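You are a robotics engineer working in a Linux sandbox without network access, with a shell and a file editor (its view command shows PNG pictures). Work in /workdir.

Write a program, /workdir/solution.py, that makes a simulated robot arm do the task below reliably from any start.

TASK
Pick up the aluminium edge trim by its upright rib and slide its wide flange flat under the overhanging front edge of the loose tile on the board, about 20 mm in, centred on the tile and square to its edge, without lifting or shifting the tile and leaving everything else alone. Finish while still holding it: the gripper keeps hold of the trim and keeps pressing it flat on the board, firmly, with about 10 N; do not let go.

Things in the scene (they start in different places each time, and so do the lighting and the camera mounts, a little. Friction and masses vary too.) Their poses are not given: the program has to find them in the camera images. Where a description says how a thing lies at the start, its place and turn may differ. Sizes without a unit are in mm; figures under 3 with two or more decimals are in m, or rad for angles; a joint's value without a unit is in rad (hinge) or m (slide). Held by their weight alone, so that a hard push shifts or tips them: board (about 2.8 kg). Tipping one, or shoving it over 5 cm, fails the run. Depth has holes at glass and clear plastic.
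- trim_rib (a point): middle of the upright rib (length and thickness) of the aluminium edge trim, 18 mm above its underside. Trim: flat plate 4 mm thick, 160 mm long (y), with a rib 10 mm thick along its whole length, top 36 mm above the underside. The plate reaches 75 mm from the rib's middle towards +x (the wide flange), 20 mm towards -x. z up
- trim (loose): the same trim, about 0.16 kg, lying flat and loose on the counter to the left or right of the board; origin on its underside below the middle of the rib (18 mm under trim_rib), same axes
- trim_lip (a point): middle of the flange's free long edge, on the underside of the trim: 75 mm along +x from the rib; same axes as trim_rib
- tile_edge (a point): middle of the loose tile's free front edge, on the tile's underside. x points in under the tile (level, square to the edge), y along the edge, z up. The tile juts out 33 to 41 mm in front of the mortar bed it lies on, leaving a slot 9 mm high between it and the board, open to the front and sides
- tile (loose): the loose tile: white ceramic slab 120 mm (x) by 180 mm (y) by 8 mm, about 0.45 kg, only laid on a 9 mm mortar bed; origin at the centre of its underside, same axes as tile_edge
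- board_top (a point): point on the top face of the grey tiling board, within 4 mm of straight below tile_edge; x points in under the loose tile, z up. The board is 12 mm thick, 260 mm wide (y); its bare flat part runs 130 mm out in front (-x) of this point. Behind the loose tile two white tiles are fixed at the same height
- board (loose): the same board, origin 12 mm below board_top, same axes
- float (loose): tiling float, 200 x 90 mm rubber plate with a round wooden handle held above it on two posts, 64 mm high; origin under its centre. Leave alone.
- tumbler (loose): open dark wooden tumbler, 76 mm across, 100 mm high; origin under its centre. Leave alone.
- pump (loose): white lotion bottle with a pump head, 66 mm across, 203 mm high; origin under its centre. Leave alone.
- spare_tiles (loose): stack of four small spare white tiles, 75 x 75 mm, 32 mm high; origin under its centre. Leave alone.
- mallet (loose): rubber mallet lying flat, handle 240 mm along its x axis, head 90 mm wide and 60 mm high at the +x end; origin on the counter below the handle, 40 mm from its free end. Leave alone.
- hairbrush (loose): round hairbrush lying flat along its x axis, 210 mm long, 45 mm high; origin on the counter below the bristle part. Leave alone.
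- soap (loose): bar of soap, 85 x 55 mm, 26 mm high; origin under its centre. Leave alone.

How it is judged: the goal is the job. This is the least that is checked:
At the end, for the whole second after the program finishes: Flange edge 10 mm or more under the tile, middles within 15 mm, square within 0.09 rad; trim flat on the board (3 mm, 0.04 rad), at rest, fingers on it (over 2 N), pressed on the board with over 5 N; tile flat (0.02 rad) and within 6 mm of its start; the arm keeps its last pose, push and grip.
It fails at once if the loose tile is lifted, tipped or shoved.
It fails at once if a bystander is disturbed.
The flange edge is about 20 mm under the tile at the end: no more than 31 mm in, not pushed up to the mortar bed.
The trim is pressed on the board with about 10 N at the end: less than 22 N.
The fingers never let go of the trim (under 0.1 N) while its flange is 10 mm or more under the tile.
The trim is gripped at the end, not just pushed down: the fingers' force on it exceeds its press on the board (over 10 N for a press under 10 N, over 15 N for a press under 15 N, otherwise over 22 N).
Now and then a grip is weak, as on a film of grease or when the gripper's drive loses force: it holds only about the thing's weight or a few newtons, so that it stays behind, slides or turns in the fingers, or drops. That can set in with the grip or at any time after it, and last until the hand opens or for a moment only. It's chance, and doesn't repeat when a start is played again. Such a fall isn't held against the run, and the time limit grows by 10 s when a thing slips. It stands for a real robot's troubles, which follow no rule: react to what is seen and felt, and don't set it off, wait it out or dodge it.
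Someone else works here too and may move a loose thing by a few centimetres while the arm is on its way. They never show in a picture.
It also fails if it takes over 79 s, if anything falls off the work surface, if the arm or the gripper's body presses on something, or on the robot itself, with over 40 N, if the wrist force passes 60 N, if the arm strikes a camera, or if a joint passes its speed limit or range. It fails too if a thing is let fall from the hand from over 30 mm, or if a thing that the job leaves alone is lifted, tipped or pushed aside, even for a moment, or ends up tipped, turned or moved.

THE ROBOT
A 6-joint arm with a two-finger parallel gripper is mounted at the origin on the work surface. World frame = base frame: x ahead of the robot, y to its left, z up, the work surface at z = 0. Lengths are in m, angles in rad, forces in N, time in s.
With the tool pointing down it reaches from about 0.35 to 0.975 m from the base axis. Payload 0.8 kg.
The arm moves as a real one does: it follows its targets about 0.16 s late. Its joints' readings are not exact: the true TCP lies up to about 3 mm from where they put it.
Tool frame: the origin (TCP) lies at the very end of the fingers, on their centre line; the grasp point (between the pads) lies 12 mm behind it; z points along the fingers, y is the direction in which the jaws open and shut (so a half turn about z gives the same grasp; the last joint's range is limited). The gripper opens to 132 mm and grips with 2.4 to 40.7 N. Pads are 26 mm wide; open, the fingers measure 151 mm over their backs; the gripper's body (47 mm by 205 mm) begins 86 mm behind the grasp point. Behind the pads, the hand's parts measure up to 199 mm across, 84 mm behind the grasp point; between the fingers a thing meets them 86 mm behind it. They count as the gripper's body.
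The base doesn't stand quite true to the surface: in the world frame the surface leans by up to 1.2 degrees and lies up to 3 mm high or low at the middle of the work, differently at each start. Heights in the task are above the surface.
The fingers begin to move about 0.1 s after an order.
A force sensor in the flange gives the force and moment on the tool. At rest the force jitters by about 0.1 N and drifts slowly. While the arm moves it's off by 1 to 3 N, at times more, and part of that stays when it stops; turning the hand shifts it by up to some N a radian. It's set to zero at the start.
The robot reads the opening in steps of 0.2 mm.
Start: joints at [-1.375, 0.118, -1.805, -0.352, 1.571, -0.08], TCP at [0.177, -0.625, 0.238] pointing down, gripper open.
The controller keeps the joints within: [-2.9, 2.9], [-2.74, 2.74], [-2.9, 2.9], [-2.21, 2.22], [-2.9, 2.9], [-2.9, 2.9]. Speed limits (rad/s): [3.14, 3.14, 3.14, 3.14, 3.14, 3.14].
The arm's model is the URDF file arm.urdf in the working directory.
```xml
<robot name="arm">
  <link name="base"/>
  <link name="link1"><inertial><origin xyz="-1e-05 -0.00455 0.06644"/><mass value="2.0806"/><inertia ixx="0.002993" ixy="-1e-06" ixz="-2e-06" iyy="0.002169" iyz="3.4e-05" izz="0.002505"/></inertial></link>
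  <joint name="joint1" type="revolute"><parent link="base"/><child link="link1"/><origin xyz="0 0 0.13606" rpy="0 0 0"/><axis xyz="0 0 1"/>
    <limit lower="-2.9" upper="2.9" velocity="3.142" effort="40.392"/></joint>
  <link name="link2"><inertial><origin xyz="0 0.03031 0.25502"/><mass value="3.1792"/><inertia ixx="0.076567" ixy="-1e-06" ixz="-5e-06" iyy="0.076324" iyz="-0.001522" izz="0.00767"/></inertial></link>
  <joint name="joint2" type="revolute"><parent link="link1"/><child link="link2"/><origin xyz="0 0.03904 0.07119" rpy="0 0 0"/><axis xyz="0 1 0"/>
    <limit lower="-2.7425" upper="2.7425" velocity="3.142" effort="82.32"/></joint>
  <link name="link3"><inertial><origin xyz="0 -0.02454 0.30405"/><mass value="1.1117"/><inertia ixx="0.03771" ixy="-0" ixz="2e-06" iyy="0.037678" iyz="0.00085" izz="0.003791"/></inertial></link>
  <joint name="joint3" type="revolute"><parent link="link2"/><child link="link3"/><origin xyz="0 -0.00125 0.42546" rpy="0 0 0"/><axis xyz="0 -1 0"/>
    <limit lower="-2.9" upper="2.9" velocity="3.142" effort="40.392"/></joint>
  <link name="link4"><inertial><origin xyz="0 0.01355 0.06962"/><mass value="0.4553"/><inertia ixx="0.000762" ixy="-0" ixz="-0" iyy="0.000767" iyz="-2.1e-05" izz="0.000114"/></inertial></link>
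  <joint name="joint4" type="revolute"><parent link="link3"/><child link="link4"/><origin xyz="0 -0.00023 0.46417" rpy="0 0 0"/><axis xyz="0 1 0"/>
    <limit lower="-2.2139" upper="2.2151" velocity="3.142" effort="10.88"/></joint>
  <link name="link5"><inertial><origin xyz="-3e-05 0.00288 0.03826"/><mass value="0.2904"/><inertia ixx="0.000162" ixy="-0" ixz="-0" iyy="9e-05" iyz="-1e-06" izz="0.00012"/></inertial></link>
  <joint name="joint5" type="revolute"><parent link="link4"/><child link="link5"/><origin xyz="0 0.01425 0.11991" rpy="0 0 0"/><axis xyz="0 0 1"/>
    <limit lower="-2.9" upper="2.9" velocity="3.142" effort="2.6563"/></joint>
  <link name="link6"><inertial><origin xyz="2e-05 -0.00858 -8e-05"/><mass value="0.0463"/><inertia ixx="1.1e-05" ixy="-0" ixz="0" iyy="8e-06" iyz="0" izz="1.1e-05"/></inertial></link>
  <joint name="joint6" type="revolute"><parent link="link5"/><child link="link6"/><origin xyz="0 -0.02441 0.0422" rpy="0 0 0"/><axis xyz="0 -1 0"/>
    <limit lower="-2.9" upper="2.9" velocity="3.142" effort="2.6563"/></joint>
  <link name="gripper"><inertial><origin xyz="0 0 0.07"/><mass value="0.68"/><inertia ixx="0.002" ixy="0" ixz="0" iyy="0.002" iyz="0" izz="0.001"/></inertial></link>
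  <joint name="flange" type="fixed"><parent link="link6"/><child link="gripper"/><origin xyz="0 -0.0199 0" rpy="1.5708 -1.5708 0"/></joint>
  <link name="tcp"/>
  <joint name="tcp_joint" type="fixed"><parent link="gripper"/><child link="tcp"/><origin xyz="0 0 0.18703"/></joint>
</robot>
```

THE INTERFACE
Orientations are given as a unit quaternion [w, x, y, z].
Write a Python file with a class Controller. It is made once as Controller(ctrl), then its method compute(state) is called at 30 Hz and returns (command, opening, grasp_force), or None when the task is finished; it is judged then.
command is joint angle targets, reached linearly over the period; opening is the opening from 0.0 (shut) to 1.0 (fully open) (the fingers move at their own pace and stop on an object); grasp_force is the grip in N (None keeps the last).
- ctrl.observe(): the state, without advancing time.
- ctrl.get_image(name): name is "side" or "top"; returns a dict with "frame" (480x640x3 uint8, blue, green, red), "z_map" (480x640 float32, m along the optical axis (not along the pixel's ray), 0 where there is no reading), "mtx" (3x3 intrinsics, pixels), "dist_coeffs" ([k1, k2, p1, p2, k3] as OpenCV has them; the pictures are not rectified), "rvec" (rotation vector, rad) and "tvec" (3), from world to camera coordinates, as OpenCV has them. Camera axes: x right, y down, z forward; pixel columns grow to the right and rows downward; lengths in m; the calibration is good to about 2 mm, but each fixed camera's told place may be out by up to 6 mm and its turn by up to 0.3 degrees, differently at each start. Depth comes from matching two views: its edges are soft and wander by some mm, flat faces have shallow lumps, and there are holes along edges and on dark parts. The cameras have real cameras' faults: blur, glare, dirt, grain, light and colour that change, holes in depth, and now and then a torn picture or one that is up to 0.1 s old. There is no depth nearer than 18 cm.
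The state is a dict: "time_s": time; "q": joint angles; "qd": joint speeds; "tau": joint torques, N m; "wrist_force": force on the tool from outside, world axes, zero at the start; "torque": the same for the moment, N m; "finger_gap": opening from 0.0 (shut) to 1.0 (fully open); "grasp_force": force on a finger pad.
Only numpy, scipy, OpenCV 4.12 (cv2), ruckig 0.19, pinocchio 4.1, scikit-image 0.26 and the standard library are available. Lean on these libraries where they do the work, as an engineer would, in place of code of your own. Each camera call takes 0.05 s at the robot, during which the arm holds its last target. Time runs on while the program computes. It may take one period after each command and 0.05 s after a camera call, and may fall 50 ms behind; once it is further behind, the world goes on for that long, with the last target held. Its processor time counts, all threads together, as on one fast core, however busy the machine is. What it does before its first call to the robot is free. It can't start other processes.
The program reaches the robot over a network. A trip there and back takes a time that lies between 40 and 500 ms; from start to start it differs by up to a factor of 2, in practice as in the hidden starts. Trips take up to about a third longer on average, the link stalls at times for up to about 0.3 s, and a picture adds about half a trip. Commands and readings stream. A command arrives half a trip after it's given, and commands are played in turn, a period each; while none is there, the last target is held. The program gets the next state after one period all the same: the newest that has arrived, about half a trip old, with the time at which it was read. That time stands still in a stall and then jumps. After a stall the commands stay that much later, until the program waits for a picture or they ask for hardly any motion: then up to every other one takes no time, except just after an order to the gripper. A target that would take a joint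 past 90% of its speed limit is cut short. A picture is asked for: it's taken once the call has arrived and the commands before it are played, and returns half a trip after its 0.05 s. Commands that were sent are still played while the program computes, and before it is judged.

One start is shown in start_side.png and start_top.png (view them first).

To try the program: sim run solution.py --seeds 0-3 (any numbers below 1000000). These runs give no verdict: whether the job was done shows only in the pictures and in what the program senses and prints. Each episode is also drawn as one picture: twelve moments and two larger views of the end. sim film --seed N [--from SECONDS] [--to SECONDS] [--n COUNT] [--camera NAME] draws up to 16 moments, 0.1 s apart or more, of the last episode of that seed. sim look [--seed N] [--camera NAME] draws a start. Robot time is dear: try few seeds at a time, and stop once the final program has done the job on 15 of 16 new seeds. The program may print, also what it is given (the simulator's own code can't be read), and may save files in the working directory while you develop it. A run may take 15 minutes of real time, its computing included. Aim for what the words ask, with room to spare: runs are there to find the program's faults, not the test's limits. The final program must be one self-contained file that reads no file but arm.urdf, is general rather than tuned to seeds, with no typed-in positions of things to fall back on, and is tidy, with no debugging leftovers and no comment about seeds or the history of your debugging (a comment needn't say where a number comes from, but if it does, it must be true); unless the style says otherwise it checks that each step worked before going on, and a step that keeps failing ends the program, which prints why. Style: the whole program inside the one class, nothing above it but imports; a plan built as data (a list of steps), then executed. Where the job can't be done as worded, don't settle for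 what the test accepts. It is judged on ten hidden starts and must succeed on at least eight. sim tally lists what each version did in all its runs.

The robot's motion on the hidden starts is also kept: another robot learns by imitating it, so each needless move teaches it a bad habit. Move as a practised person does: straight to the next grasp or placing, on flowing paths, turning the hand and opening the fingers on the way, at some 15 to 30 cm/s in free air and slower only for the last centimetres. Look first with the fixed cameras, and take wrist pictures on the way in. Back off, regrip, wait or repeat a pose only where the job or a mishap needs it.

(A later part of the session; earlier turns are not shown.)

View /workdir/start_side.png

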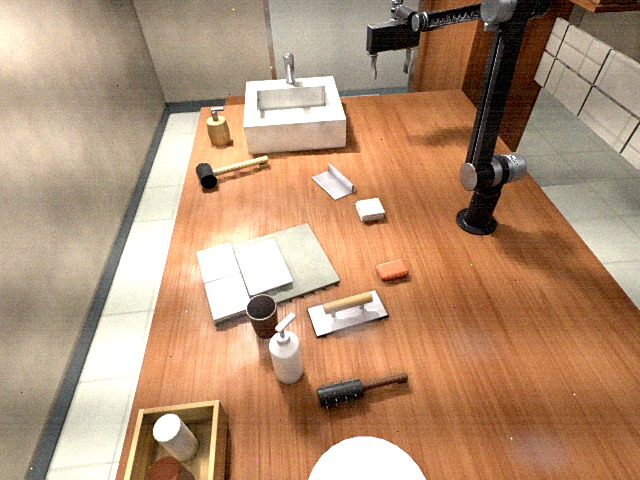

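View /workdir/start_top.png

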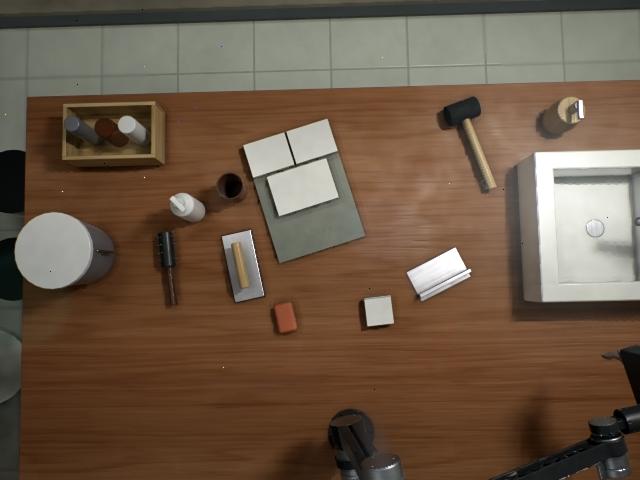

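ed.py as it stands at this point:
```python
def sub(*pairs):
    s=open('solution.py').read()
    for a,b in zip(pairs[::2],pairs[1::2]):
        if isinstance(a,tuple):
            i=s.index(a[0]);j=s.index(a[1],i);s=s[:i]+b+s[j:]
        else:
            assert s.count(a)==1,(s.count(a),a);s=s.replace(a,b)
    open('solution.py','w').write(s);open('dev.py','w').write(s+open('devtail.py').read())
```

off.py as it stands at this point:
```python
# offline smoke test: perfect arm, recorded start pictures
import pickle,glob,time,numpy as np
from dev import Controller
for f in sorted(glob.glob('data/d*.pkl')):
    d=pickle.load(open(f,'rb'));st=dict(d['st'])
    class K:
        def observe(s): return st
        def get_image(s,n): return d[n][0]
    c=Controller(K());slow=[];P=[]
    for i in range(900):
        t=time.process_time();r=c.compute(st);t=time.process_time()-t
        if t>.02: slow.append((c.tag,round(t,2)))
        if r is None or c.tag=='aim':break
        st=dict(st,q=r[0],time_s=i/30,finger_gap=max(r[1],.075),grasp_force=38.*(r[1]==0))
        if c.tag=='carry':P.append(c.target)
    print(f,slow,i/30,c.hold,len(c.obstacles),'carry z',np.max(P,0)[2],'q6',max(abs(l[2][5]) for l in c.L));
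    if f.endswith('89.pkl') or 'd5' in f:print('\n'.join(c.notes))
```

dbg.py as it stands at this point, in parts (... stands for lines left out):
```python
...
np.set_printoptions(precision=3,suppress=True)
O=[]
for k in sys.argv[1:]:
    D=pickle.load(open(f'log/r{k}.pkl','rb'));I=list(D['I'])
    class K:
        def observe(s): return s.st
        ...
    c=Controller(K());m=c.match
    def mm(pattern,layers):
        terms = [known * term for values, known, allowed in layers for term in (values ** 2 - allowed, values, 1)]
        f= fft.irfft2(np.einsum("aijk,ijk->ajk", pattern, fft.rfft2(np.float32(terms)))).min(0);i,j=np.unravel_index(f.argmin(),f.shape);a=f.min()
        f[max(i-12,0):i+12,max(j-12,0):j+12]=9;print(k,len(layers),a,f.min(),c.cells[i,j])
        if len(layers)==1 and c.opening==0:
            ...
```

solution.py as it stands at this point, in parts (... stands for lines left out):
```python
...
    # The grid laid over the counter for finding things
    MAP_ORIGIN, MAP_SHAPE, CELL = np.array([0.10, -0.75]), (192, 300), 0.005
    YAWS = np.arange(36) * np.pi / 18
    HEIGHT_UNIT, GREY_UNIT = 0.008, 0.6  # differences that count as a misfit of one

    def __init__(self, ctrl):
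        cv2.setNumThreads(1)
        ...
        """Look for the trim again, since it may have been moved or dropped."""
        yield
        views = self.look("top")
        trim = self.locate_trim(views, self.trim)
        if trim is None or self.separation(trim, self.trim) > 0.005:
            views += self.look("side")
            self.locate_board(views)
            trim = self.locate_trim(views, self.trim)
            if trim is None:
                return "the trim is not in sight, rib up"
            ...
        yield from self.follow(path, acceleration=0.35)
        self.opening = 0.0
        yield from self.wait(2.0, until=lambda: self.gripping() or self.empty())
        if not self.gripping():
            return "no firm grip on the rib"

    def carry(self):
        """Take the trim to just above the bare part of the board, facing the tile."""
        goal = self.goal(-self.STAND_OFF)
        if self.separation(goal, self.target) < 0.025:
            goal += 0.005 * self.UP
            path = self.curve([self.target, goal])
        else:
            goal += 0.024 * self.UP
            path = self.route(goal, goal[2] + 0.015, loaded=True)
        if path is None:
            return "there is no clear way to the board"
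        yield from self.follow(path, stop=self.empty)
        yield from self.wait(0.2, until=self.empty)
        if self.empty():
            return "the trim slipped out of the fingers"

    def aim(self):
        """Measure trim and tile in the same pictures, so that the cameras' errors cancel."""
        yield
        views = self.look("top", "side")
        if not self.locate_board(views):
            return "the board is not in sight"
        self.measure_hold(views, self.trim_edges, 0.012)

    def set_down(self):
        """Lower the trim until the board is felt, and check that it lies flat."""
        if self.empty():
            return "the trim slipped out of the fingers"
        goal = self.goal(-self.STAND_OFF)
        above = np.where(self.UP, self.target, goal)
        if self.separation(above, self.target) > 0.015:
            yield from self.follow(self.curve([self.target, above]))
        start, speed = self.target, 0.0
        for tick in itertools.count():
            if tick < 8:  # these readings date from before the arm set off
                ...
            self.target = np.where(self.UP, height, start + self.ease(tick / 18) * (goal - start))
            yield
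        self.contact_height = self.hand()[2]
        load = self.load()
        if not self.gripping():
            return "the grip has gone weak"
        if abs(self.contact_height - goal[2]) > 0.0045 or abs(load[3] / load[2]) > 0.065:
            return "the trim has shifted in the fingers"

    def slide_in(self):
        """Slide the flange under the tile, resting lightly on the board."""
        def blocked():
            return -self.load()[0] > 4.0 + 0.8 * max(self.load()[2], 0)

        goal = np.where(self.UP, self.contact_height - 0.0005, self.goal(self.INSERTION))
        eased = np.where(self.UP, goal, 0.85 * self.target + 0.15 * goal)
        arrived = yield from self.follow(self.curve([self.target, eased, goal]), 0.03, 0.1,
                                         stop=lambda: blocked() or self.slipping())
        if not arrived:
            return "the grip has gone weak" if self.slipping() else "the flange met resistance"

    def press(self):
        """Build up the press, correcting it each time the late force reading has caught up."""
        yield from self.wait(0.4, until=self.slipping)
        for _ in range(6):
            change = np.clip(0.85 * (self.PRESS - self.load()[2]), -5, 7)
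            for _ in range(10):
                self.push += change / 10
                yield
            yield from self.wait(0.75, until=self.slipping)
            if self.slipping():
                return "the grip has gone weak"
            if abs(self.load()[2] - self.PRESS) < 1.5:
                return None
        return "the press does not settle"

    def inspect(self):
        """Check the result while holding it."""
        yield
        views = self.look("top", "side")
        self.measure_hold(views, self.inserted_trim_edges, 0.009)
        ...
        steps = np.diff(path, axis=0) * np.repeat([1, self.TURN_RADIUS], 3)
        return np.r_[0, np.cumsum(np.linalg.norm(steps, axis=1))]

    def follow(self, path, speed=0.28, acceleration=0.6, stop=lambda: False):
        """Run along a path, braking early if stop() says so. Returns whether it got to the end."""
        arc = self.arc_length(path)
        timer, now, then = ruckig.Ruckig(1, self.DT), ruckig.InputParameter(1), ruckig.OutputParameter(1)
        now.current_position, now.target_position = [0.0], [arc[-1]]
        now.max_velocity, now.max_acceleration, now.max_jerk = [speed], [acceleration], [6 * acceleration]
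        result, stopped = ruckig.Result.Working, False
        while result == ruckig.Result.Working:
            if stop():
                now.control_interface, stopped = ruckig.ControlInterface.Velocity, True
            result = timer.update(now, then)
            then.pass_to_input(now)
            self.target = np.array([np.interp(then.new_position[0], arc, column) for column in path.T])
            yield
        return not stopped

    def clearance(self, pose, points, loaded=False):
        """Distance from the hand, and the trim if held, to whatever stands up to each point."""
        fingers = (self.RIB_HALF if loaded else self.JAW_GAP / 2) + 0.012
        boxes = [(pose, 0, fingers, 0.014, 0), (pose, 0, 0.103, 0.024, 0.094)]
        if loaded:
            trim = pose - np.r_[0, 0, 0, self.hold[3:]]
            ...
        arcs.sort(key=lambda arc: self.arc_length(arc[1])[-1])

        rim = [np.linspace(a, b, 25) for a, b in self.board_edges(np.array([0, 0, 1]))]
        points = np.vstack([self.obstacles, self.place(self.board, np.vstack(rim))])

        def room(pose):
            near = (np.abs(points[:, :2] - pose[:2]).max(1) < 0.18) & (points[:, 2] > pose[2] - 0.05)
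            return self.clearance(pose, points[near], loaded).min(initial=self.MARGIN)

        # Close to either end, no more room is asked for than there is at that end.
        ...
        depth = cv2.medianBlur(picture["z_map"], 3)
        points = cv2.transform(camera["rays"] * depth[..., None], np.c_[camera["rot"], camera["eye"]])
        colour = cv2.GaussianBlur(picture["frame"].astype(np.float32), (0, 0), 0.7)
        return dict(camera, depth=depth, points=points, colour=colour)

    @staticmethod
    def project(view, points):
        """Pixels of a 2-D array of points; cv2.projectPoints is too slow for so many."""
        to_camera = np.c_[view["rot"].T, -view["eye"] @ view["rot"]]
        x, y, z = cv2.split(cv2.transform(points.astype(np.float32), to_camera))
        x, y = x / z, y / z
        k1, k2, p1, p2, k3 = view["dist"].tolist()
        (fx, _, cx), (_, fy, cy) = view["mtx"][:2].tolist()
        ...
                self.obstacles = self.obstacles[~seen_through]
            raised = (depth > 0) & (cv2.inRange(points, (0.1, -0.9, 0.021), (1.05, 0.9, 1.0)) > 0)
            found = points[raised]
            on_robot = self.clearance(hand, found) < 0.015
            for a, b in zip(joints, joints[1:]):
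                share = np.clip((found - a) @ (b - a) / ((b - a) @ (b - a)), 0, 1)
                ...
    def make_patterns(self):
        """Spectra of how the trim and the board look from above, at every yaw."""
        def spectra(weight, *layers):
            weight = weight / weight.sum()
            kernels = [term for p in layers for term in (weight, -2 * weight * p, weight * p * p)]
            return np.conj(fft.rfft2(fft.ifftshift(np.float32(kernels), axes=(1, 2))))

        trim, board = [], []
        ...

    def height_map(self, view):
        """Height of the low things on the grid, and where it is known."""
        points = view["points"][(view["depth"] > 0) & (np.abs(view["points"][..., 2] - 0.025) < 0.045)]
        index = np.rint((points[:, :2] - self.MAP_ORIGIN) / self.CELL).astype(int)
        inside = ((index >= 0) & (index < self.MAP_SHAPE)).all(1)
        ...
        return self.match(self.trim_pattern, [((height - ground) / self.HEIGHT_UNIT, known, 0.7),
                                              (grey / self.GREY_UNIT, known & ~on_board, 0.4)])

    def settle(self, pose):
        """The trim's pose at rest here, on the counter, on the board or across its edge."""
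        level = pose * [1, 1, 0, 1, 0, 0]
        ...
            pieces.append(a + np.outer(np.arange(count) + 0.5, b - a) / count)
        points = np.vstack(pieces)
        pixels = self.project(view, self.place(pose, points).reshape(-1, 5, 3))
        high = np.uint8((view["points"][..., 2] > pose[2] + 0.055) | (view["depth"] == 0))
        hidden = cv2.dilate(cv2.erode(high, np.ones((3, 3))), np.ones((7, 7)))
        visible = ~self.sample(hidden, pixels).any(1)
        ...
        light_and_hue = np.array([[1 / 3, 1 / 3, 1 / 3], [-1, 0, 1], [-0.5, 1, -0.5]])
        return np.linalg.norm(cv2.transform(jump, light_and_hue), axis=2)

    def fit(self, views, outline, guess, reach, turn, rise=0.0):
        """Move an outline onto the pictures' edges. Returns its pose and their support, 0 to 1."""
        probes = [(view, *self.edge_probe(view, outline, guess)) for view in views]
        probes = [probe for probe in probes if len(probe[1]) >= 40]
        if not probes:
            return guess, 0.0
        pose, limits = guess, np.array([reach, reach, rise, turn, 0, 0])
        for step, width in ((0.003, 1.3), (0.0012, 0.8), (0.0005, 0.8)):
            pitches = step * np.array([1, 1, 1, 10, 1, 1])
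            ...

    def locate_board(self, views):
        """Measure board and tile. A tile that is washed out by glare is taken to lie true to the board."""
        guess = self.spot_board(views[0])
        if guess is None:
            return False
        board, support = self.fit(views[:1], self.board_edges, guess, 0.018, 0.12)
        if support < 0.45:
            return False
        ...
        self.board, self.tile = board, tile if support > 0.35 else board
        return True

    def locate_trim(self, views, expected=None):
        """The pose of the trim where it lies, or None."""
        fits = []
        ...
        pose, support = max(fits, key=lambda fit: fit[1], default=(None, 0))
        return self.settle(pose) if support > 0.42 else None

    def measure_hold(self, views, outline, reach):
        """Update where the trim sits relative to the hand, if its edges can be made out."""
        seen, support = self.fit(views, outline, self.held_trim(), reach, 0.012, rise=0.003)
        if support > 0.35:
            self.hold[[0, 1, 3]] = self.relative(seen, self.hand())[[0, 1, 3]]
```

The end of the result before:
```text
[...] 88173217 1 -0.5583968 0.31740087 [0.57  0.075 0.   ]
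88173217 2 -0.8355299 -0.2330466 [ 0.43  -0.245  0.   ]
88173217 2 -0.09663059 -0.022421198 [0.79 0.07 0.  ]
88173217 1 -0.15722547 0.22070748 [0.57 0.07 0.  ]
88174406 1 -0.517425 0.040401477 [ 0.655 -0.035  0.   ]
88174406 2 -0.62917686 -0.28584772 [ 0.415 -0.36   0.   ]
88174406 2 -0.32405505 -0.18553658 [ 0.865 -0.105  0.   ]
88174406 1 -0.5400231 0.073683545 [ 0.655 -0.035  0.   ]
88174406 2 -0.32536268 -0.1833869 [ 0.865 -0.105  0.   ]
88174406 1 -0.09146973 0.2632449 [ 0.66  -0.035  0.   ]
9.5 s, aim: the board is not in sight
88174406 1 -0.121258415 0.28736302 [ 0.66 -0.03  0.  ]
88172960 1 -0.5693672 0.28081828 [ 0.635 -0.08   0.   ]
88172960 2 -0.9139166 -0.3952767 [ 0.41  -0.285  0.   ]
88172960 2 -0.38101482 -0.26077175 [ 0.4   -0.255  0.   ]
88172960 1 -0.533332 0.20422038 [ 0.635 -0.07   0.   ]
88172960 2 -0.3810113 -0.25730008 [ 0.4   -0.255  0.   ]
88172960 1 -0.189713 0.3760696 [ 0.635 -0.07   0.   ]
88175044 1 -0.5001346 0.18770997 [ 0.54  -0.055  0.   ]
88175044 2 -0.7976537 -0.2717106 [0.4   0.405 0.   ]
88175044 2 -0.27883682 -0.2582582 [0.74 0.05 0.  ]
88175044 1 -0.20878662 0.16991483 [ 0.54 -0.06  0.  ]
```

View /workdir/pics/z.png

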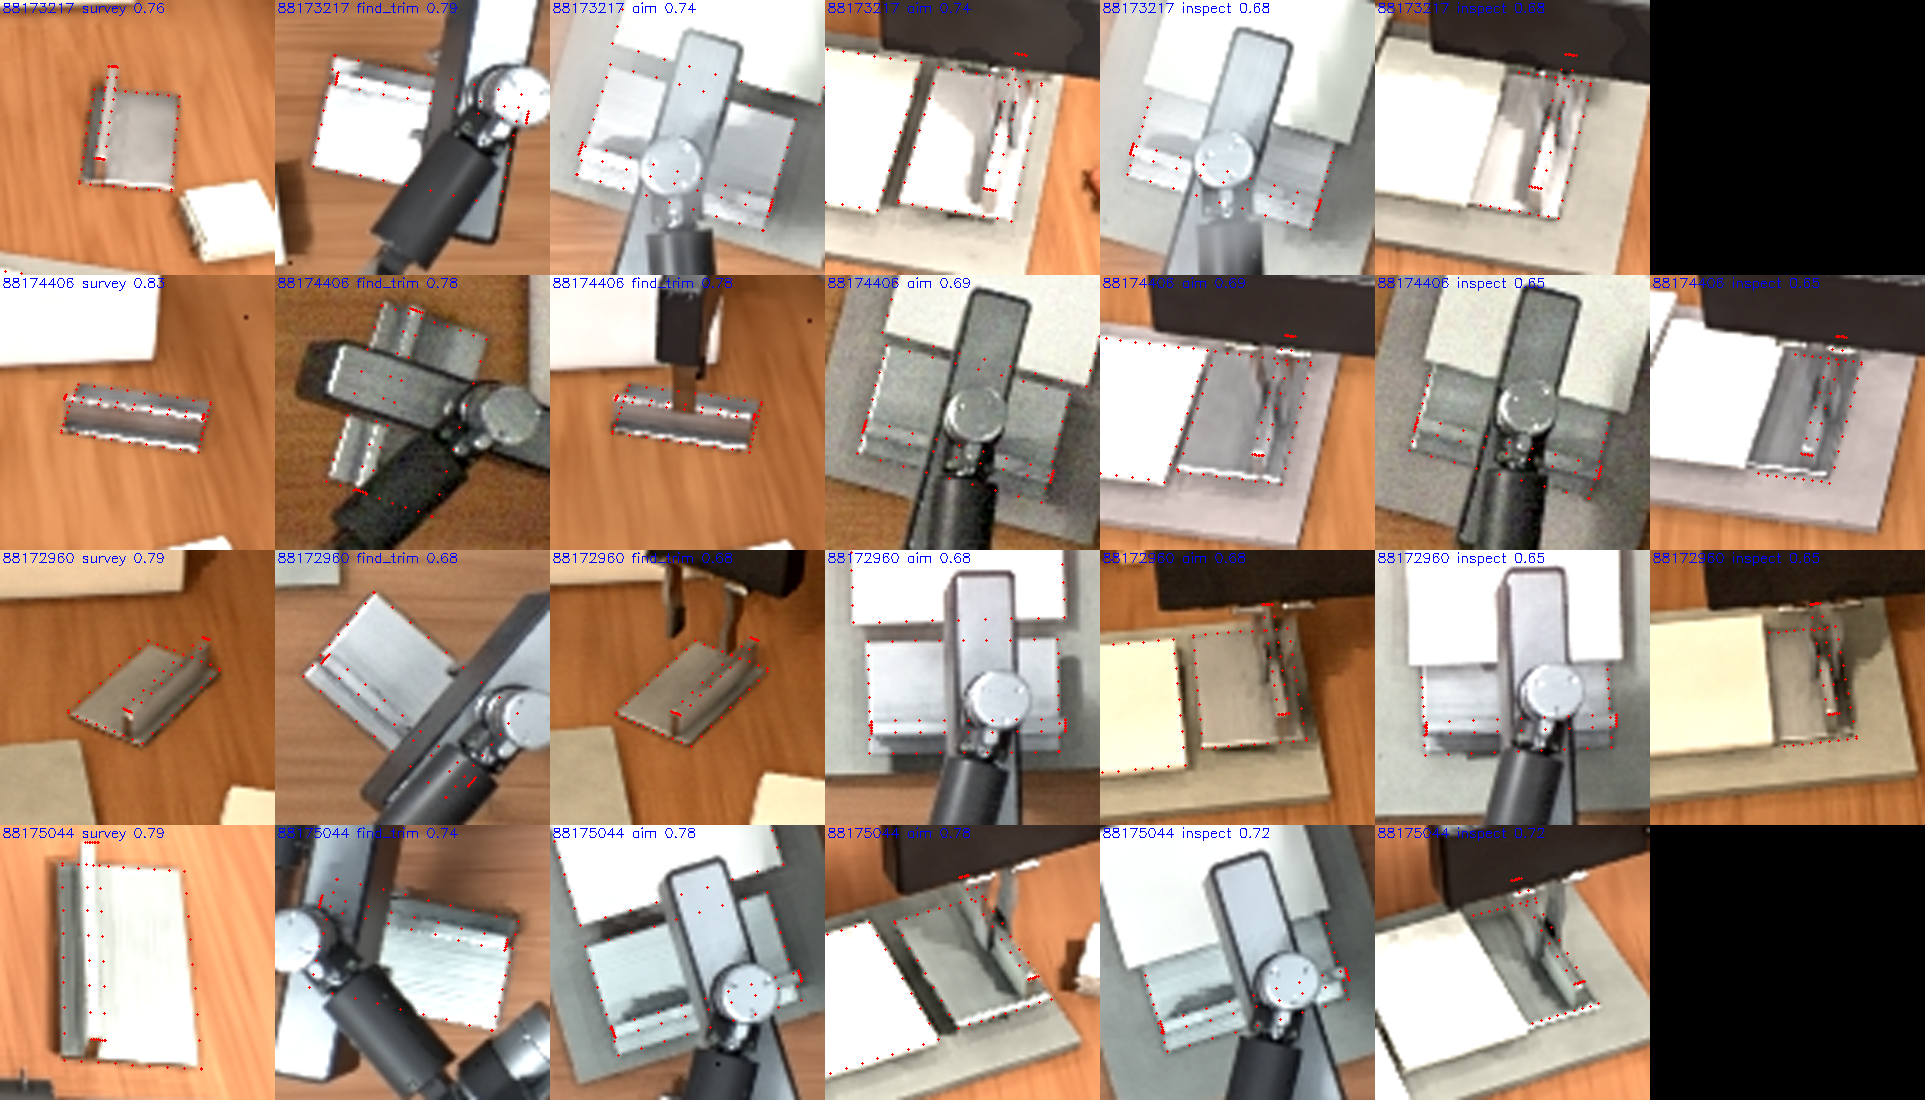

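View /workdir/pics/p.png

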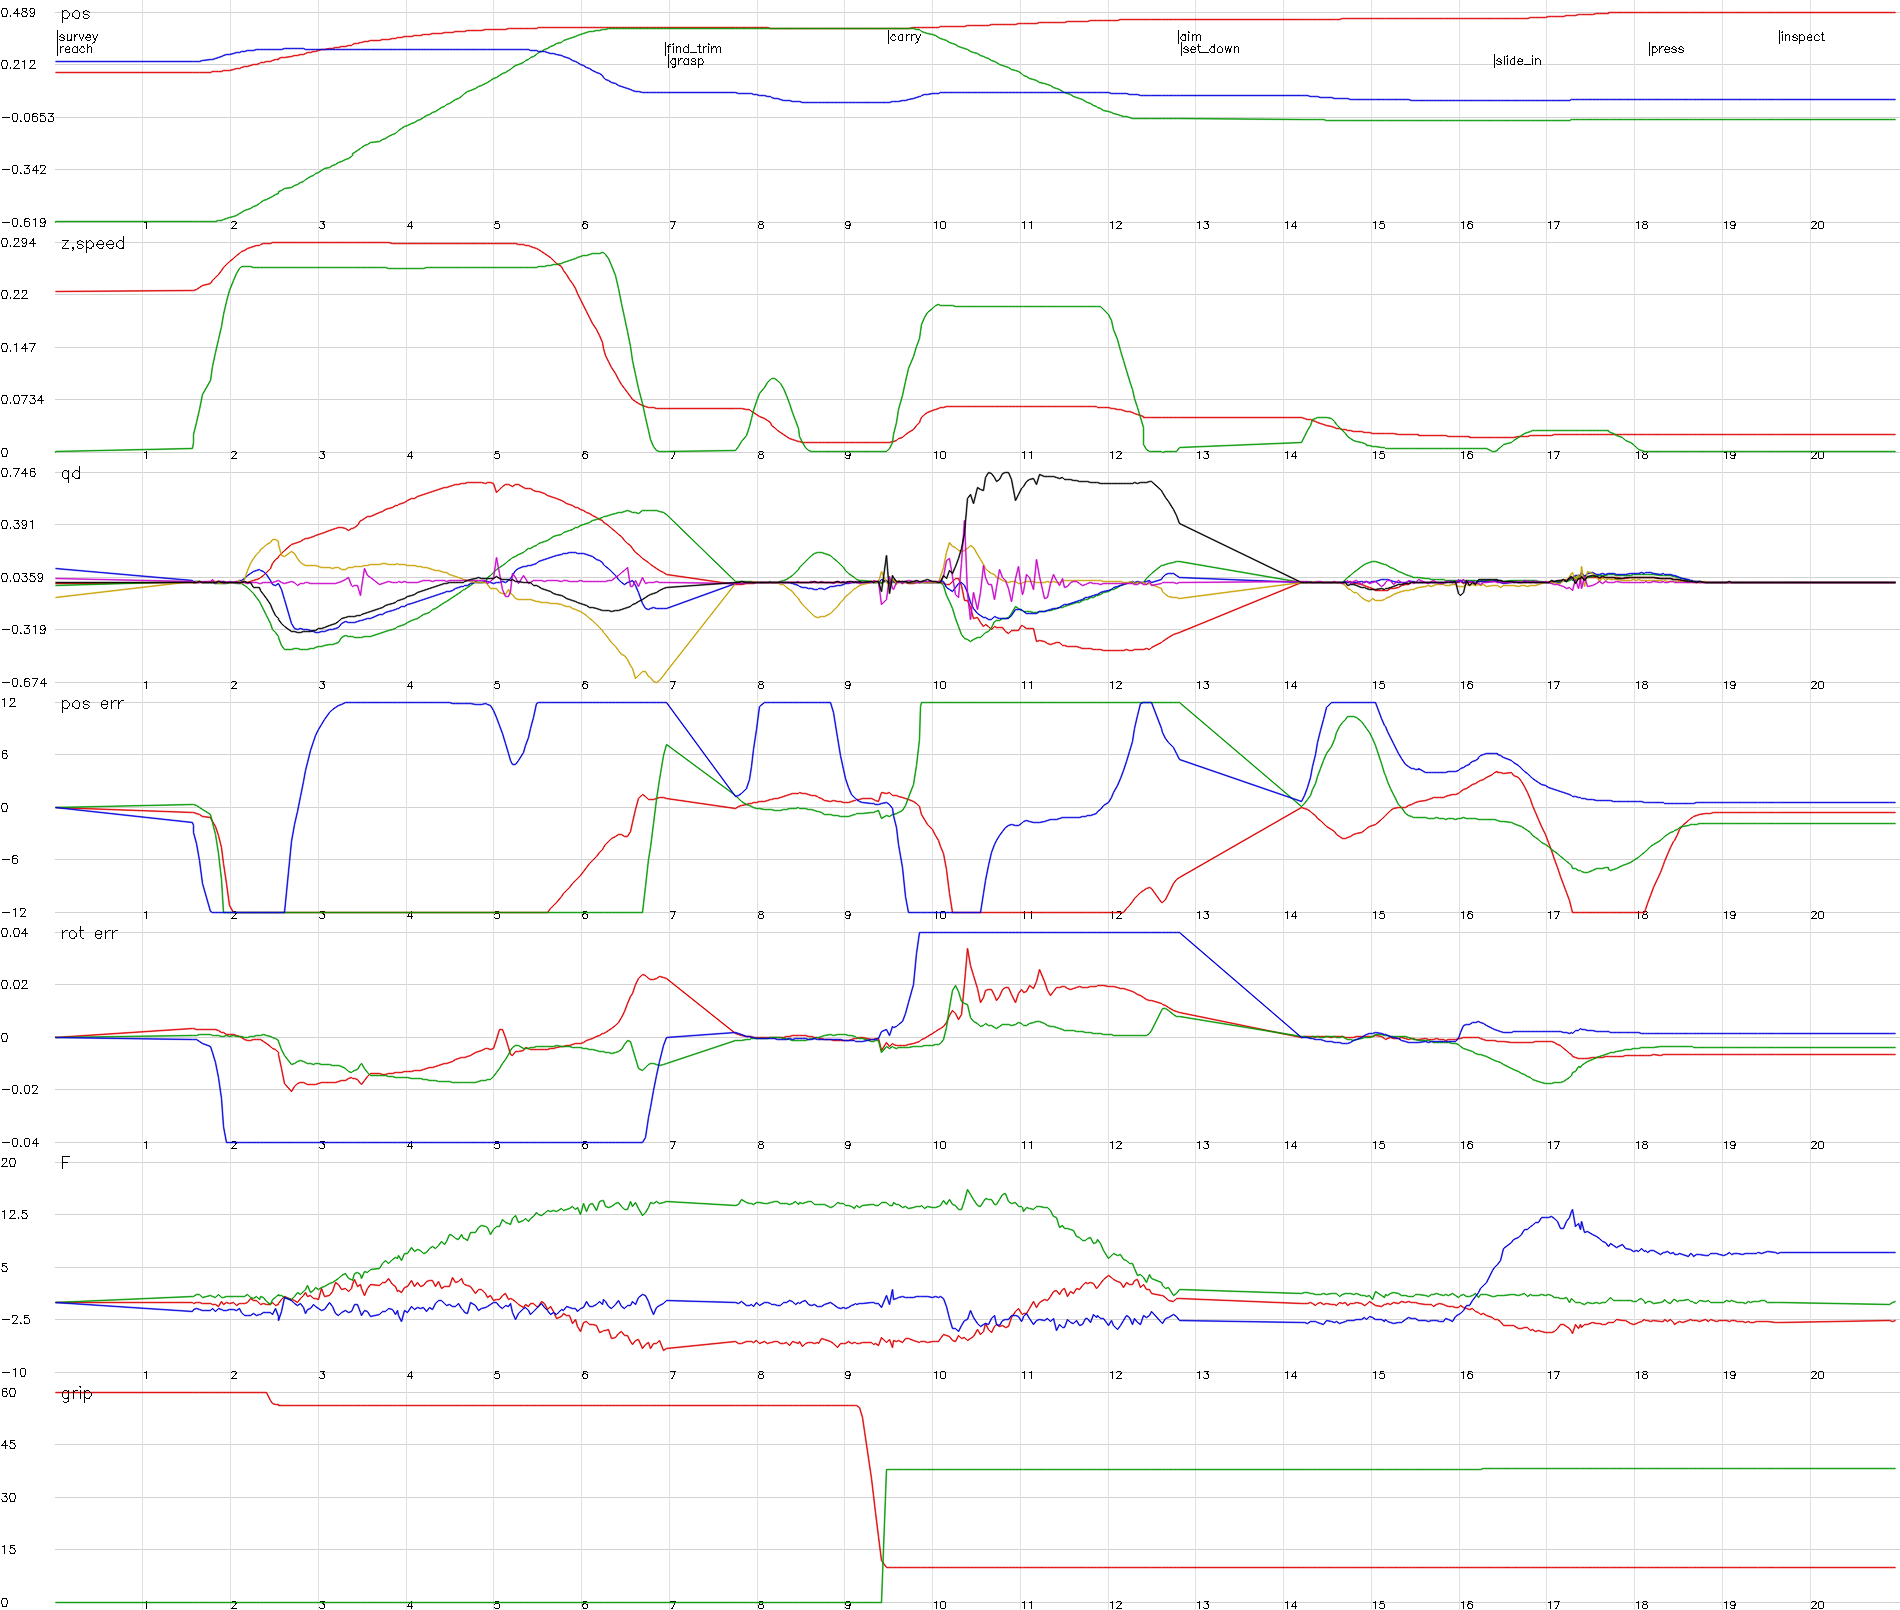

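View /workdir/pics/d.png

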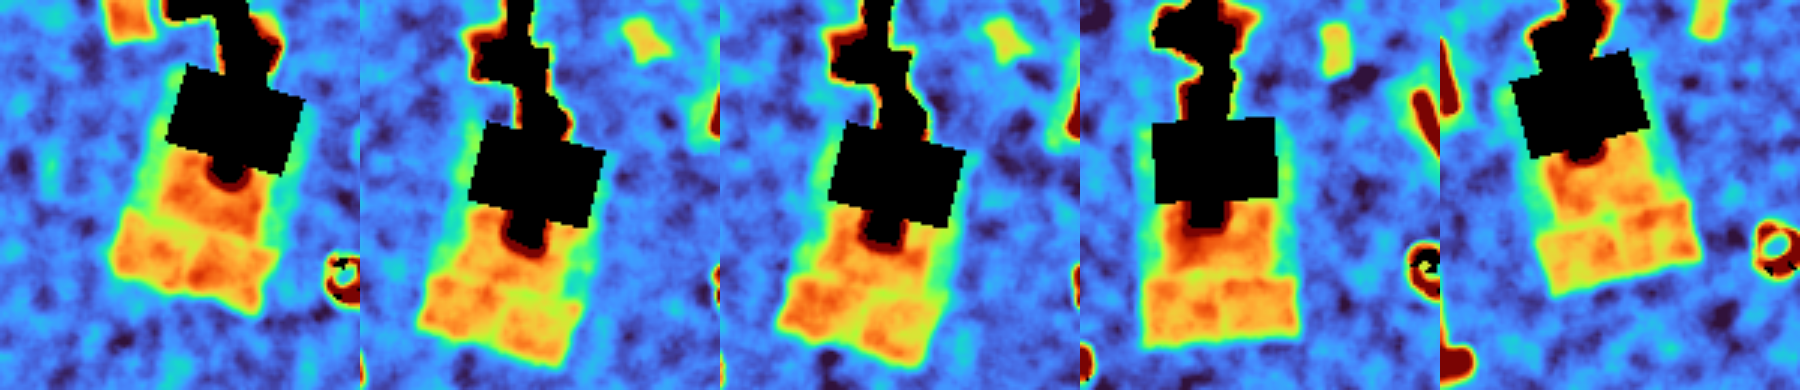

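```bash
cd /workdir; python3 - <<'E'
from ed import sub
sub('''        return dict(camera, depth=depth, points=points, colour=colour)
''','''        return dict(camera, depth=depth, points=points, colour=colour)

    @staticmethod
    def hidden(view, height, border):
        """Pixels on or near things that stand above this height or give no depth."""
        high = np.uint8((view["points"][..., 2] > height) | (view["depth"] == 0))
        return cv2.dilate(cv2.erode(high, np.ones((3, 3))), np.ones((2 * border + 3,) * 2))
''',
('        high = np.uint8((view["points"][..., 2] > pose[2]','        along = '),'''        visible = ~self.sample(self.hidden(view, pose[2] + 0.055, 2), pixels).any(1)
''',
'''[(view["depth"] > 0) & (np.abs(view["points"][..., 2] - 0.025) < 0.045)]''','''[(self.hidden(view, 0.07, 3) == 0) & (np.abs(view["points"][..., 2]) < 0.07)]''',
'''            weight = weight / weight.sum()
            kernels = [term for p in layers for term in (weight, -2 * weight * p, weight * p * p)]
''','''            weight = weight / sum((weight * p * p).sum() for p in layers)
            kernels = [weight * term for p in layers for term in (1, -2 * p, (1 - self.MISFIT) * p * p)]
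''',
'''count as a misfit of one
''','''weigh the same
    MISFIT = 0.5  # squared difference that a match may have, as a share of the pattern's own square
''',
('    def match','    def settle'),'''    def match(self, pattern, sightings):
        """The pose at which a pattern best fits what the cameras see, or None.

        Each camera's sighting is a list of layers: values on the grid, and where they are known.
        """
        terms = sum(np.float32([known * term for values, known in layers for term in (values ** 2, values, 1)])
                    for layers in sightings)
        excess = fft.irfft2(np.einsum("aijk,ijk->ajk", pattern, fft.rfft2(terms)))
        turn, i, j = np.unravel_index(excess.argmin(), excess.shape)
        return np.r_[self.cells[i, j], self.YAWS[turn], 0, 0] if excess.min() < -0.08 else None

    def board_layers(self, view):
        """The board shows by its stepped shape, except where the held trim hides it."""
        height, known = self.height_map(view)
        if self.opening == 0:
            cells = self.local(self.held_trim(), self.cells)
            known &= self.cover(cells, -self.HEEL - 0.02, self.LIP + 0.015, self.TRIM_HALF + 0.02) == 0
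        return [(height / self.HEIGHT_UNIT, known)]

    def trim_layers(self, view):
        """The trim shows as a thin ridge on a plate that is as grey as the board, unlike the counter."""
        height, known = self.height_map(view)
        ground = cv2.GaussianBlur(self.board_relief(self.local(self.board, self.cells)), (0, 0), 1.0)
        pixels = self.project(view, self.cells + [0, 0, self.PLATE])
        blue, _, red = cv2.split(self.sample(view["colour"], pixels))
        warmth = (red - blue) / (red + blue + 10)
        in_view = self.sample(self.hidden(view, 0.07, 2), pixels) == 0
        counter = in_view & (ground < 0.001)
        wood, board = np.median(warmth[counter & known]), np.median(warmth[ground > 0.01])
        grey = np.clip(1.5 * (wood - warmth) / max(wood - board, 0.02) - 0.2, 0, 1)
        floor = self.sample(view["points"], pixels)[..., 2] < -0.05
        return [((height - ground) / self.HEIGHT_UNIT, known), (grey * ~floor / self.GREY_UNIT, counter)]

''',
'guess = self.spot_board(views[0])','guess = self.match(self.board_pattern, map(self.board_layers, views))',
'self.fit(views[:1], self.board_edges, guess, 0.018, 0.12)','self.fit(views, self.board_edges, guess, 0.018, 0.12)',
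('        fits = []\n        spot','    def measure_hold'),'''        spot = self.match(self.trim_pattern, map(self.trim_layers, views))
        if spot is None:
            return None
        guesses = [self.settle(spot)]
        if guesses[0][2] > 0.002:  # on the grey board it is less plain which side the flange is on
            guesses.append(self.settle(spot + [0, 0, 0, np.pi, 0, 0]))
        pose, support = max((self.fit(views, self.trim_edges, guess, 0.015, 0.15) for guess in guesses),
                            key=lambda fit: fit[1])
        return self.settle(pose) if support > 0.42 else None

''',
'def locate_trim(self, views, expected=None)','def locate_trim(self, views)',
'''        trim = self.locate_trim(views, self.trim)
        if trim is None or''','''        trim = self.locate_trim(views)
        if trim is None or''',
'self.locate_trim(views, self.trim)','self.locate_trim(views)',
'reach, 0.012, rise=0.003)','reach, 0)',
'self.hold[[0, 1, 3]] = self.relative(seen, self.hand())[[0, 1, 3]]','self.hold[:2] = self.relative(seen, self.hand())[:2]',
'turn, rise=0.0)','turn)','[reach, reach, rise, turn','[reach, reach, 0, turn',
'self.trim_edges, 0.012)','self.trim_edges, 0.015)',
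'''points, loaded=False):''','''points, gap=JAW_GAP, loaded=False):''',
'''        fingers = (self.RIB_HALF if loaded else self.JAW_GAP / 2) + 0.012
        boxes = [(pose, 0, fingers,''','''        boxes = [(pose, 0, gap / 2 + 0.012,''',
'points[near], loaded)','points[near], gap, loaded)',
'''        def room(pose):''','''        gap = 2 * self.RIB_HALF if loaded else self.JAW_GAP

        def room(pose):''',
'''np.vstack(rim))])

''','''np.vstack(rim))])
''',
'self.clearance(hand, found) < 0.015','self.clearance(hand, found, self.gap()) < 0.02',
('        load = self.load()\n        if not self.gripping','    def inspect'),'''        if not self.gripping():
            return "the grip has gone weak"
        if abs(self.contact_height - goal[2]) > 0.0045:
            return "the trim has shifted in the fingers"

    def slide_in(self):
        """Slide the flange under the tile, taking back the overshoot of the landing on the way."""
        def trouble():
            ahead, _, press, roll = self.load()[:4]
            if self.slipping():
                return "the grip has gone weak"
            if press > 8.0 and abs(roll / press) > 0.9 * self.TRIM_HALF:
                return "the trim rests on one end"
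            if -ahead > 4.0 + 0.8 * max(press, 0):
                return "the flange met resistance"
            return None

        goal = np.where(self.UP, self.contact_height, self.goal(self.INSERTION))
        eased = np.where(self.UP, goal, 0.85 * self.target + 0.15 * goal)
        return (yield from self.follow(self.curve([self.target, eased, goal]), 0.03, 0.1, trouble))

    def press(self):
        """Adjust the press, each time the late force reading has caught up, until it is right."""
        for _ in range(7):
            yield from self.wait(0.8, until=self.slipping)
            if self.slipping():
                return "the grip has gone weak"
            shortfall = self.PRESS - self.load()[2]
            if abs(shortfall) < 1.3:
                return None
            for _ in range(10):
                self.push += np.clip(shortfall, -6, 6) / 10
                yield
        return "the press does not settle"

''',
'''stop=lambda: False):
        """Run along a path, braking early if stop() says so. Returns whether it got to the end."""''','''trouble=lambda: None):
        """Run along a path. If trouble() reports anything, brake and return it."""''',
'result, stopped = ruckig.Result.Working, False','result, problem = ruckig.Result.Working, None',
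'''            if stop():
                now.control_interface, stopped = ruckig.ControlInterface.Velocity, True
''','''            problem = problem or trouble()
            if problem:
                now.control_interface = ruckig.ControlInterface.Velocity
''','return not stopped','return problem','stop=self.empty','trouble=self.empty')
E
cat > dbg.py <<'E'
# perception replay on recorded pictures
import pickle,sys,glob,numpy as np,cv2
from dev import Controller,fft
np.set_printoptions(precision=3,suppress=True)
def spy(c):
    m=c.match
    def mm(pattern,S):
        S=list(S);terms=sum(np.float32([known * term for values, known in layers for term in (values ** 2, values, 1)]) for layers in S)
        f= fft.irfft2(np.einsum("aijk,ijk->ajk", pattern, fft.rfft2(terms))).min(0);i,j=np.unravel_index(f.argmin(),f.shape);a=f.min()
        f[max(i-16,0):i+16,max(j-16,0):j+16]=9;c.note('    match',len(S),['','board','trim'][len(S[0])],'%.2f %.2f'%(a,f.min()),c.cells[i,j])
        return m(pattern,S)
    c.match=mm
for k in sys.argv[1:]:
    D=pickle.load(open(f'log/r{k}.pkl','rb'));I=list(D['I'])
    class K:
        def observe(s): return s.st
        def get_image(s,n):
            while I[0][1]!=n: I.pop(0)
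            _,_,p,s.st=I.pop(0);return p
    c=Controller(K());spy(c)
    try:
        for l in D['L']+D['L'][-1:]*100:
            c.state=l[1]
            if super(Controller,c).compute(l[1]) is None: break
    except IndexError: pass
    print('==',k,max(0,0));print('\n'.join(c.notes))
E
python3 dbg.py 88173217 88174406 88172960 88175044 | grep -E "==|match|trim|hold";OMP_NUM_THREADS=1 python3 off.py | grep -E "data"
```

```text
== 88173217 0
    match 1 board -0.46 -0.30 [0.57  0.075 0.   ]
    match 1 trim -0.43 -0.19 [ 0.43  -0.245  0.   ]
    fit 1 trim_edges [ 0.429 -0.246  0.     2.925  0.     0.   ] [-0.001 -0.001  0.    -0.042] 0.76
    match 1 trim -0.23 -0.14 [ 0.43 -0.24  0.  ]
    fit 1 trim_edges [ 0.429 -0.248  0.     2.929  0.     0.   ] [-0.001 -0.008  0.    -0.038] 0.79
find_trim 4.32 None
  hold [0.    0.    0.011 0.    0.    0.   ]
    match 2 board -0.77 -0.63 [0.57 0.07 0.  ]
    fit 2 trim_edges [ 0.476  0.102  0.036 -0.291  0.     0.   ] [0.002 0.006 0.    0.   ] 0.74
  hold [ 0.    -0.006  0.011  0.     0.     0.   ]
    fit 2 inserted_trim_edges [ 0.511  0.085  0.012 -0.294 -0.005  0.002] [ 0.    -0.001  0.     0.   ] 0.66
  hold [-0.001 -0.006  0.011  0.     0.     0.   ]
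9.5 s, find_trim: the trim is not in sight, rib up
== 88174406 0
    match 1 board -0.45 -0.32 [ 0.655 -0.035  0.   ]
    match 1 trim -0.37 -0.15 [ 0.415 -0.36   0.   ]
    fit 1 trim_edges [ 0.414 -0.356  0.     4.404  0.     0.   ] [-0.001  0.004  0.     0.041] 0.83
    match 1 trim -0.17 -0.12 [ 0.865 -0.105  0.   ]
    fit 1 trim_edges [ 0.847 -0.119  0.029  2.933  0.     0.   ] [-0.018 -0.014  0.    -0.034] 0.55
    fit 1 trim_edges [ 0.856 -0.118  0.018  6.11   0.     0.255] [-0.009 -0.013  0.     0.001] 0.36
    match 2 board -0.91 -0.63 [ 0.655 -0.035  0.   ]
    match 2 trim -0.33 -0.30 [ 0.695 -0.5    0.   ]
    fit 2 trim_edges [ 0.691 -0.517  0.     4.712  0.     0.   ] [-0.004 -0.017  0.     0.   ] 0.47
find_trim 4.22 None
  hold [0.    0.    0.011 0.    0.    0.   ]
    match 1 trim -0.13 -0.13 [ 0.45 -0.5   0.  ]
    fit 1 trim_edges [ 0.453 -0.517  0.     4.707  0.     0.   ] [ 0.003 -0.017  0.    -0.005] 0.7
    match 2 board -0.56 -0.53 [ 0.84 -0.14  0.  ]
    match 2 trim -0.22 -0.20 [ 0.885 -0.035  0.   ]
    fit 2 trim_edges [ 0.879 -0.028  0.013  6.141  0.     0.188] [-0.006  0.007  0.     0.032] 0.39
    fit 2 trim_edges [ 0.867 -0.026  0.011  9.306 -0.794  0.   ] [-0.018  0.009  0.     0.056] 0.39
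find_trim 9.5 the trim is not in sight, rib up
    match 1 trim -0.15 -0.13 [ 0.695 -0.5    0.   ]
    fit 1 trim_edges [ 0.693 -0.517  0.     4.712  0.     0.   ] [-0.002 -0.017  0.     0.   ] 0.56
    match 2 board -0.51 -0.50 [ 0.85  -0.115  0.   ]
    match 2 trim -0.32 -0.20 [ 0.7 -0.5  0. ]
    fit 2 trim_edges [ 0.693 -0.517  0.     4.725  0.     0.   ] [-0.007 -0.017  0.     0.013] 0.45
find_trim 10.36 None
  hold [0.    0.    0.011 0.    0.    0.   ]
    match 1 trim -0.16 -0.14 [ 0.69 -0.5   0.  ]
    fit 1 trim_edges [ 0.694 -0.517  0.     4.707  0.     0.   ] [ 0.004 -0.017  0.    -0.005] 0.69
    match 2 board -0.62 -0.55 [ 0.66 -0.03  0.  ]
    match 2 trim -0.26 -0.26 [ 0.88 -0.05  0.  ]
    fit 2 trim_edges [ 0.877 -0.032  0.016  6.129  0.     0.222] [-0.003  0.018  0.     0.02 ] 0.35
    fit 2 trim_edges [ 0.862 -0.032  0.018  9.179 -0.546  0.   ] [-0.018  0.018  0.    -0.071] 0.48
find_trim 16.71 None
  hold [0.    0.    0.011 0.    0.    0.   ]
== 88172960 0
    match 1 board -0.46 -0.29 [ 0.635 -0.08   0.   ]
    match 1 trim -0.45 -0.20 [ 0.41  -0.285  0.   ]
    fit 1 trim_edges [ 0.41  -0.287  0.     5.597  0.     0.   ] [-0.001 -0.002  0.     0.012] 0.79
    match 1 trim -0.26 -0.16 [ 0.4  -0.25  0.  ]
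    fit 1 trim_edges [ 0.396 -0.258  0.     5.601  0.     0.   ] [-0.004 -0.008  0.     0.016] 0.78
    match 2 board -0.90 -0.58 [ 0.635 -0.075  0.   ]
    match 2 trim -0.57 -0.27 [ 0.4   -0.255  0.   ]
    fit 2 trim_edges [ 0.396 -0.259  0.     5.601  0.     0.   ] [-0.004 -0.004  0.     0.016] 0.68
find_trim 4.52 None
  hold [0.    0.    0.011 0.    0.    0.   ]
    match 2 board -0.77 -0.59 [ 0.64  -0.075  0.   ]
    fit 2 trim_edges [ 0.555 -0.079  0.036  0.043  0.    -0.   ] [ 0.015 -0.001  0.     0.   ] 0.65
  hold [-0.015  0.001  0.011  0.     0.     0.   ]
    fit 2 inserted_trim_edges [ 0.592 -0.078  0.013  0.055 -0.004 -0.001] [0.001 0.001 0.    0.   ] 0.56
  hold [-0.016 -0.     0.011  0.     0.     0.   ]
== 88175044 0
    match 1 board -0.45 -0.32 [ 0.54  -0.055  0.   ]
    match 1 trim -0.42 -0.17 [0.4   0.405 0.   ]
    fit 1 trim_edges [0.401 0.405 0.    2.932 0.    0.   ] [ 0.001  0.     0.    -0.035] 0.79
    match 1 trim -0.26 -0.16 [0.405 0.395 0.   ]
    fit 1 trim_edges [0.406 0.404 0.    2.903 0.    0.   ] [0.001 0.009 0.    0.11 ] 0.71
find_trim 7.62 None
  hold [0.    0.    0.011 0.    0.    0.   ]
    match 2 board -0.77 -0.59 [ 0.55  -0.055  0.   ]
    fit 2 trim_edges [ 0.444 -0.065  0.036  0.268 -0.     0.   ] [-0.004  0.011  0.     0.   ] 0.78
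  hold [ 0.001 -0.011  0.011  0.     0.     0.   ]
    fit 2 inserted_trim_edges [ 0.492 -0.066  0.014  0.272 -0.002 -0.007] [0.009 0.001 0.    0.   ] 0.66
  hold [-0.008 -0.01   0.011  0.     0.     0.   ]
data/d0_56019.pkl [('reach', 0.24), ('grasp', 0.08), ('carry', 0.04)] 5.9 [0.    0.    0.011 0.    0.    0.   ] 15418 carry z 0.062000000000000006 q6 1.4321835689318587
data/d1_49457.pkl [('reach', 0.23), ('grasp', 0.08), ('carry', 0.04)] 5.366666666666666 [0.    0.    0.011 0.    0.    0.   ] 14620 carry z 0.06200000000000001 q6 1.5502561846451548
data/d2_37041.pkl [('reach', 0.23), ('grasp', 0.08), ('carry', 0.12)] 6.666666666666667 [0.    0.    0.011 0.    0.    0.   ] 15448 carry z 0.07700000000000001 q6 1.1944762442753099
data/d3_8218.pkl [('reach', 0.24), ('grasp', 0.08), ('carry', 0.09)] 9.2 [0.    0.    0.011 0.    0.    0.   ] 15098 carry z 0.062000000000000006 q6 1.0229737263416732
data/d4_32855.pkl [('reach', 0.24), ('grasp', 0.08), ('carry', 0.04)] 7.833333333333333 [0.    0.    0.011 0.    0.    0.   ] 14655 carry z 0.062000000000000006 q6 1.4404151240000735
data/d5_69349.pkl [('reach', 0.23), ('grasp', 0.07), ('carry', 0.04)] 6.566666666666666 [0.    0.    0.011 0.    0.    0.   ] 15604 carry z 0.062000000000000006 q6 1.274289487330442
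data/d6_10724.pkl [('reach', 0.22), ('grasp', 0.07), ('carry', 0.04)] 5.666666666666667 [0.    0.    0.011 0.    0.    0.   ] 15088 carry z 0.06200000000000001 q6 1.6977389697962046
data/d7_98789.pkl [('reach', 0.22), ('grasp', 0.07), ('carry', 0.04)] 8.5 [ 0.    -0.04   0.014  0.     0.     0.3  ] 14710 carry z 0.06500000000000002 q6 1.7308235614117313
```

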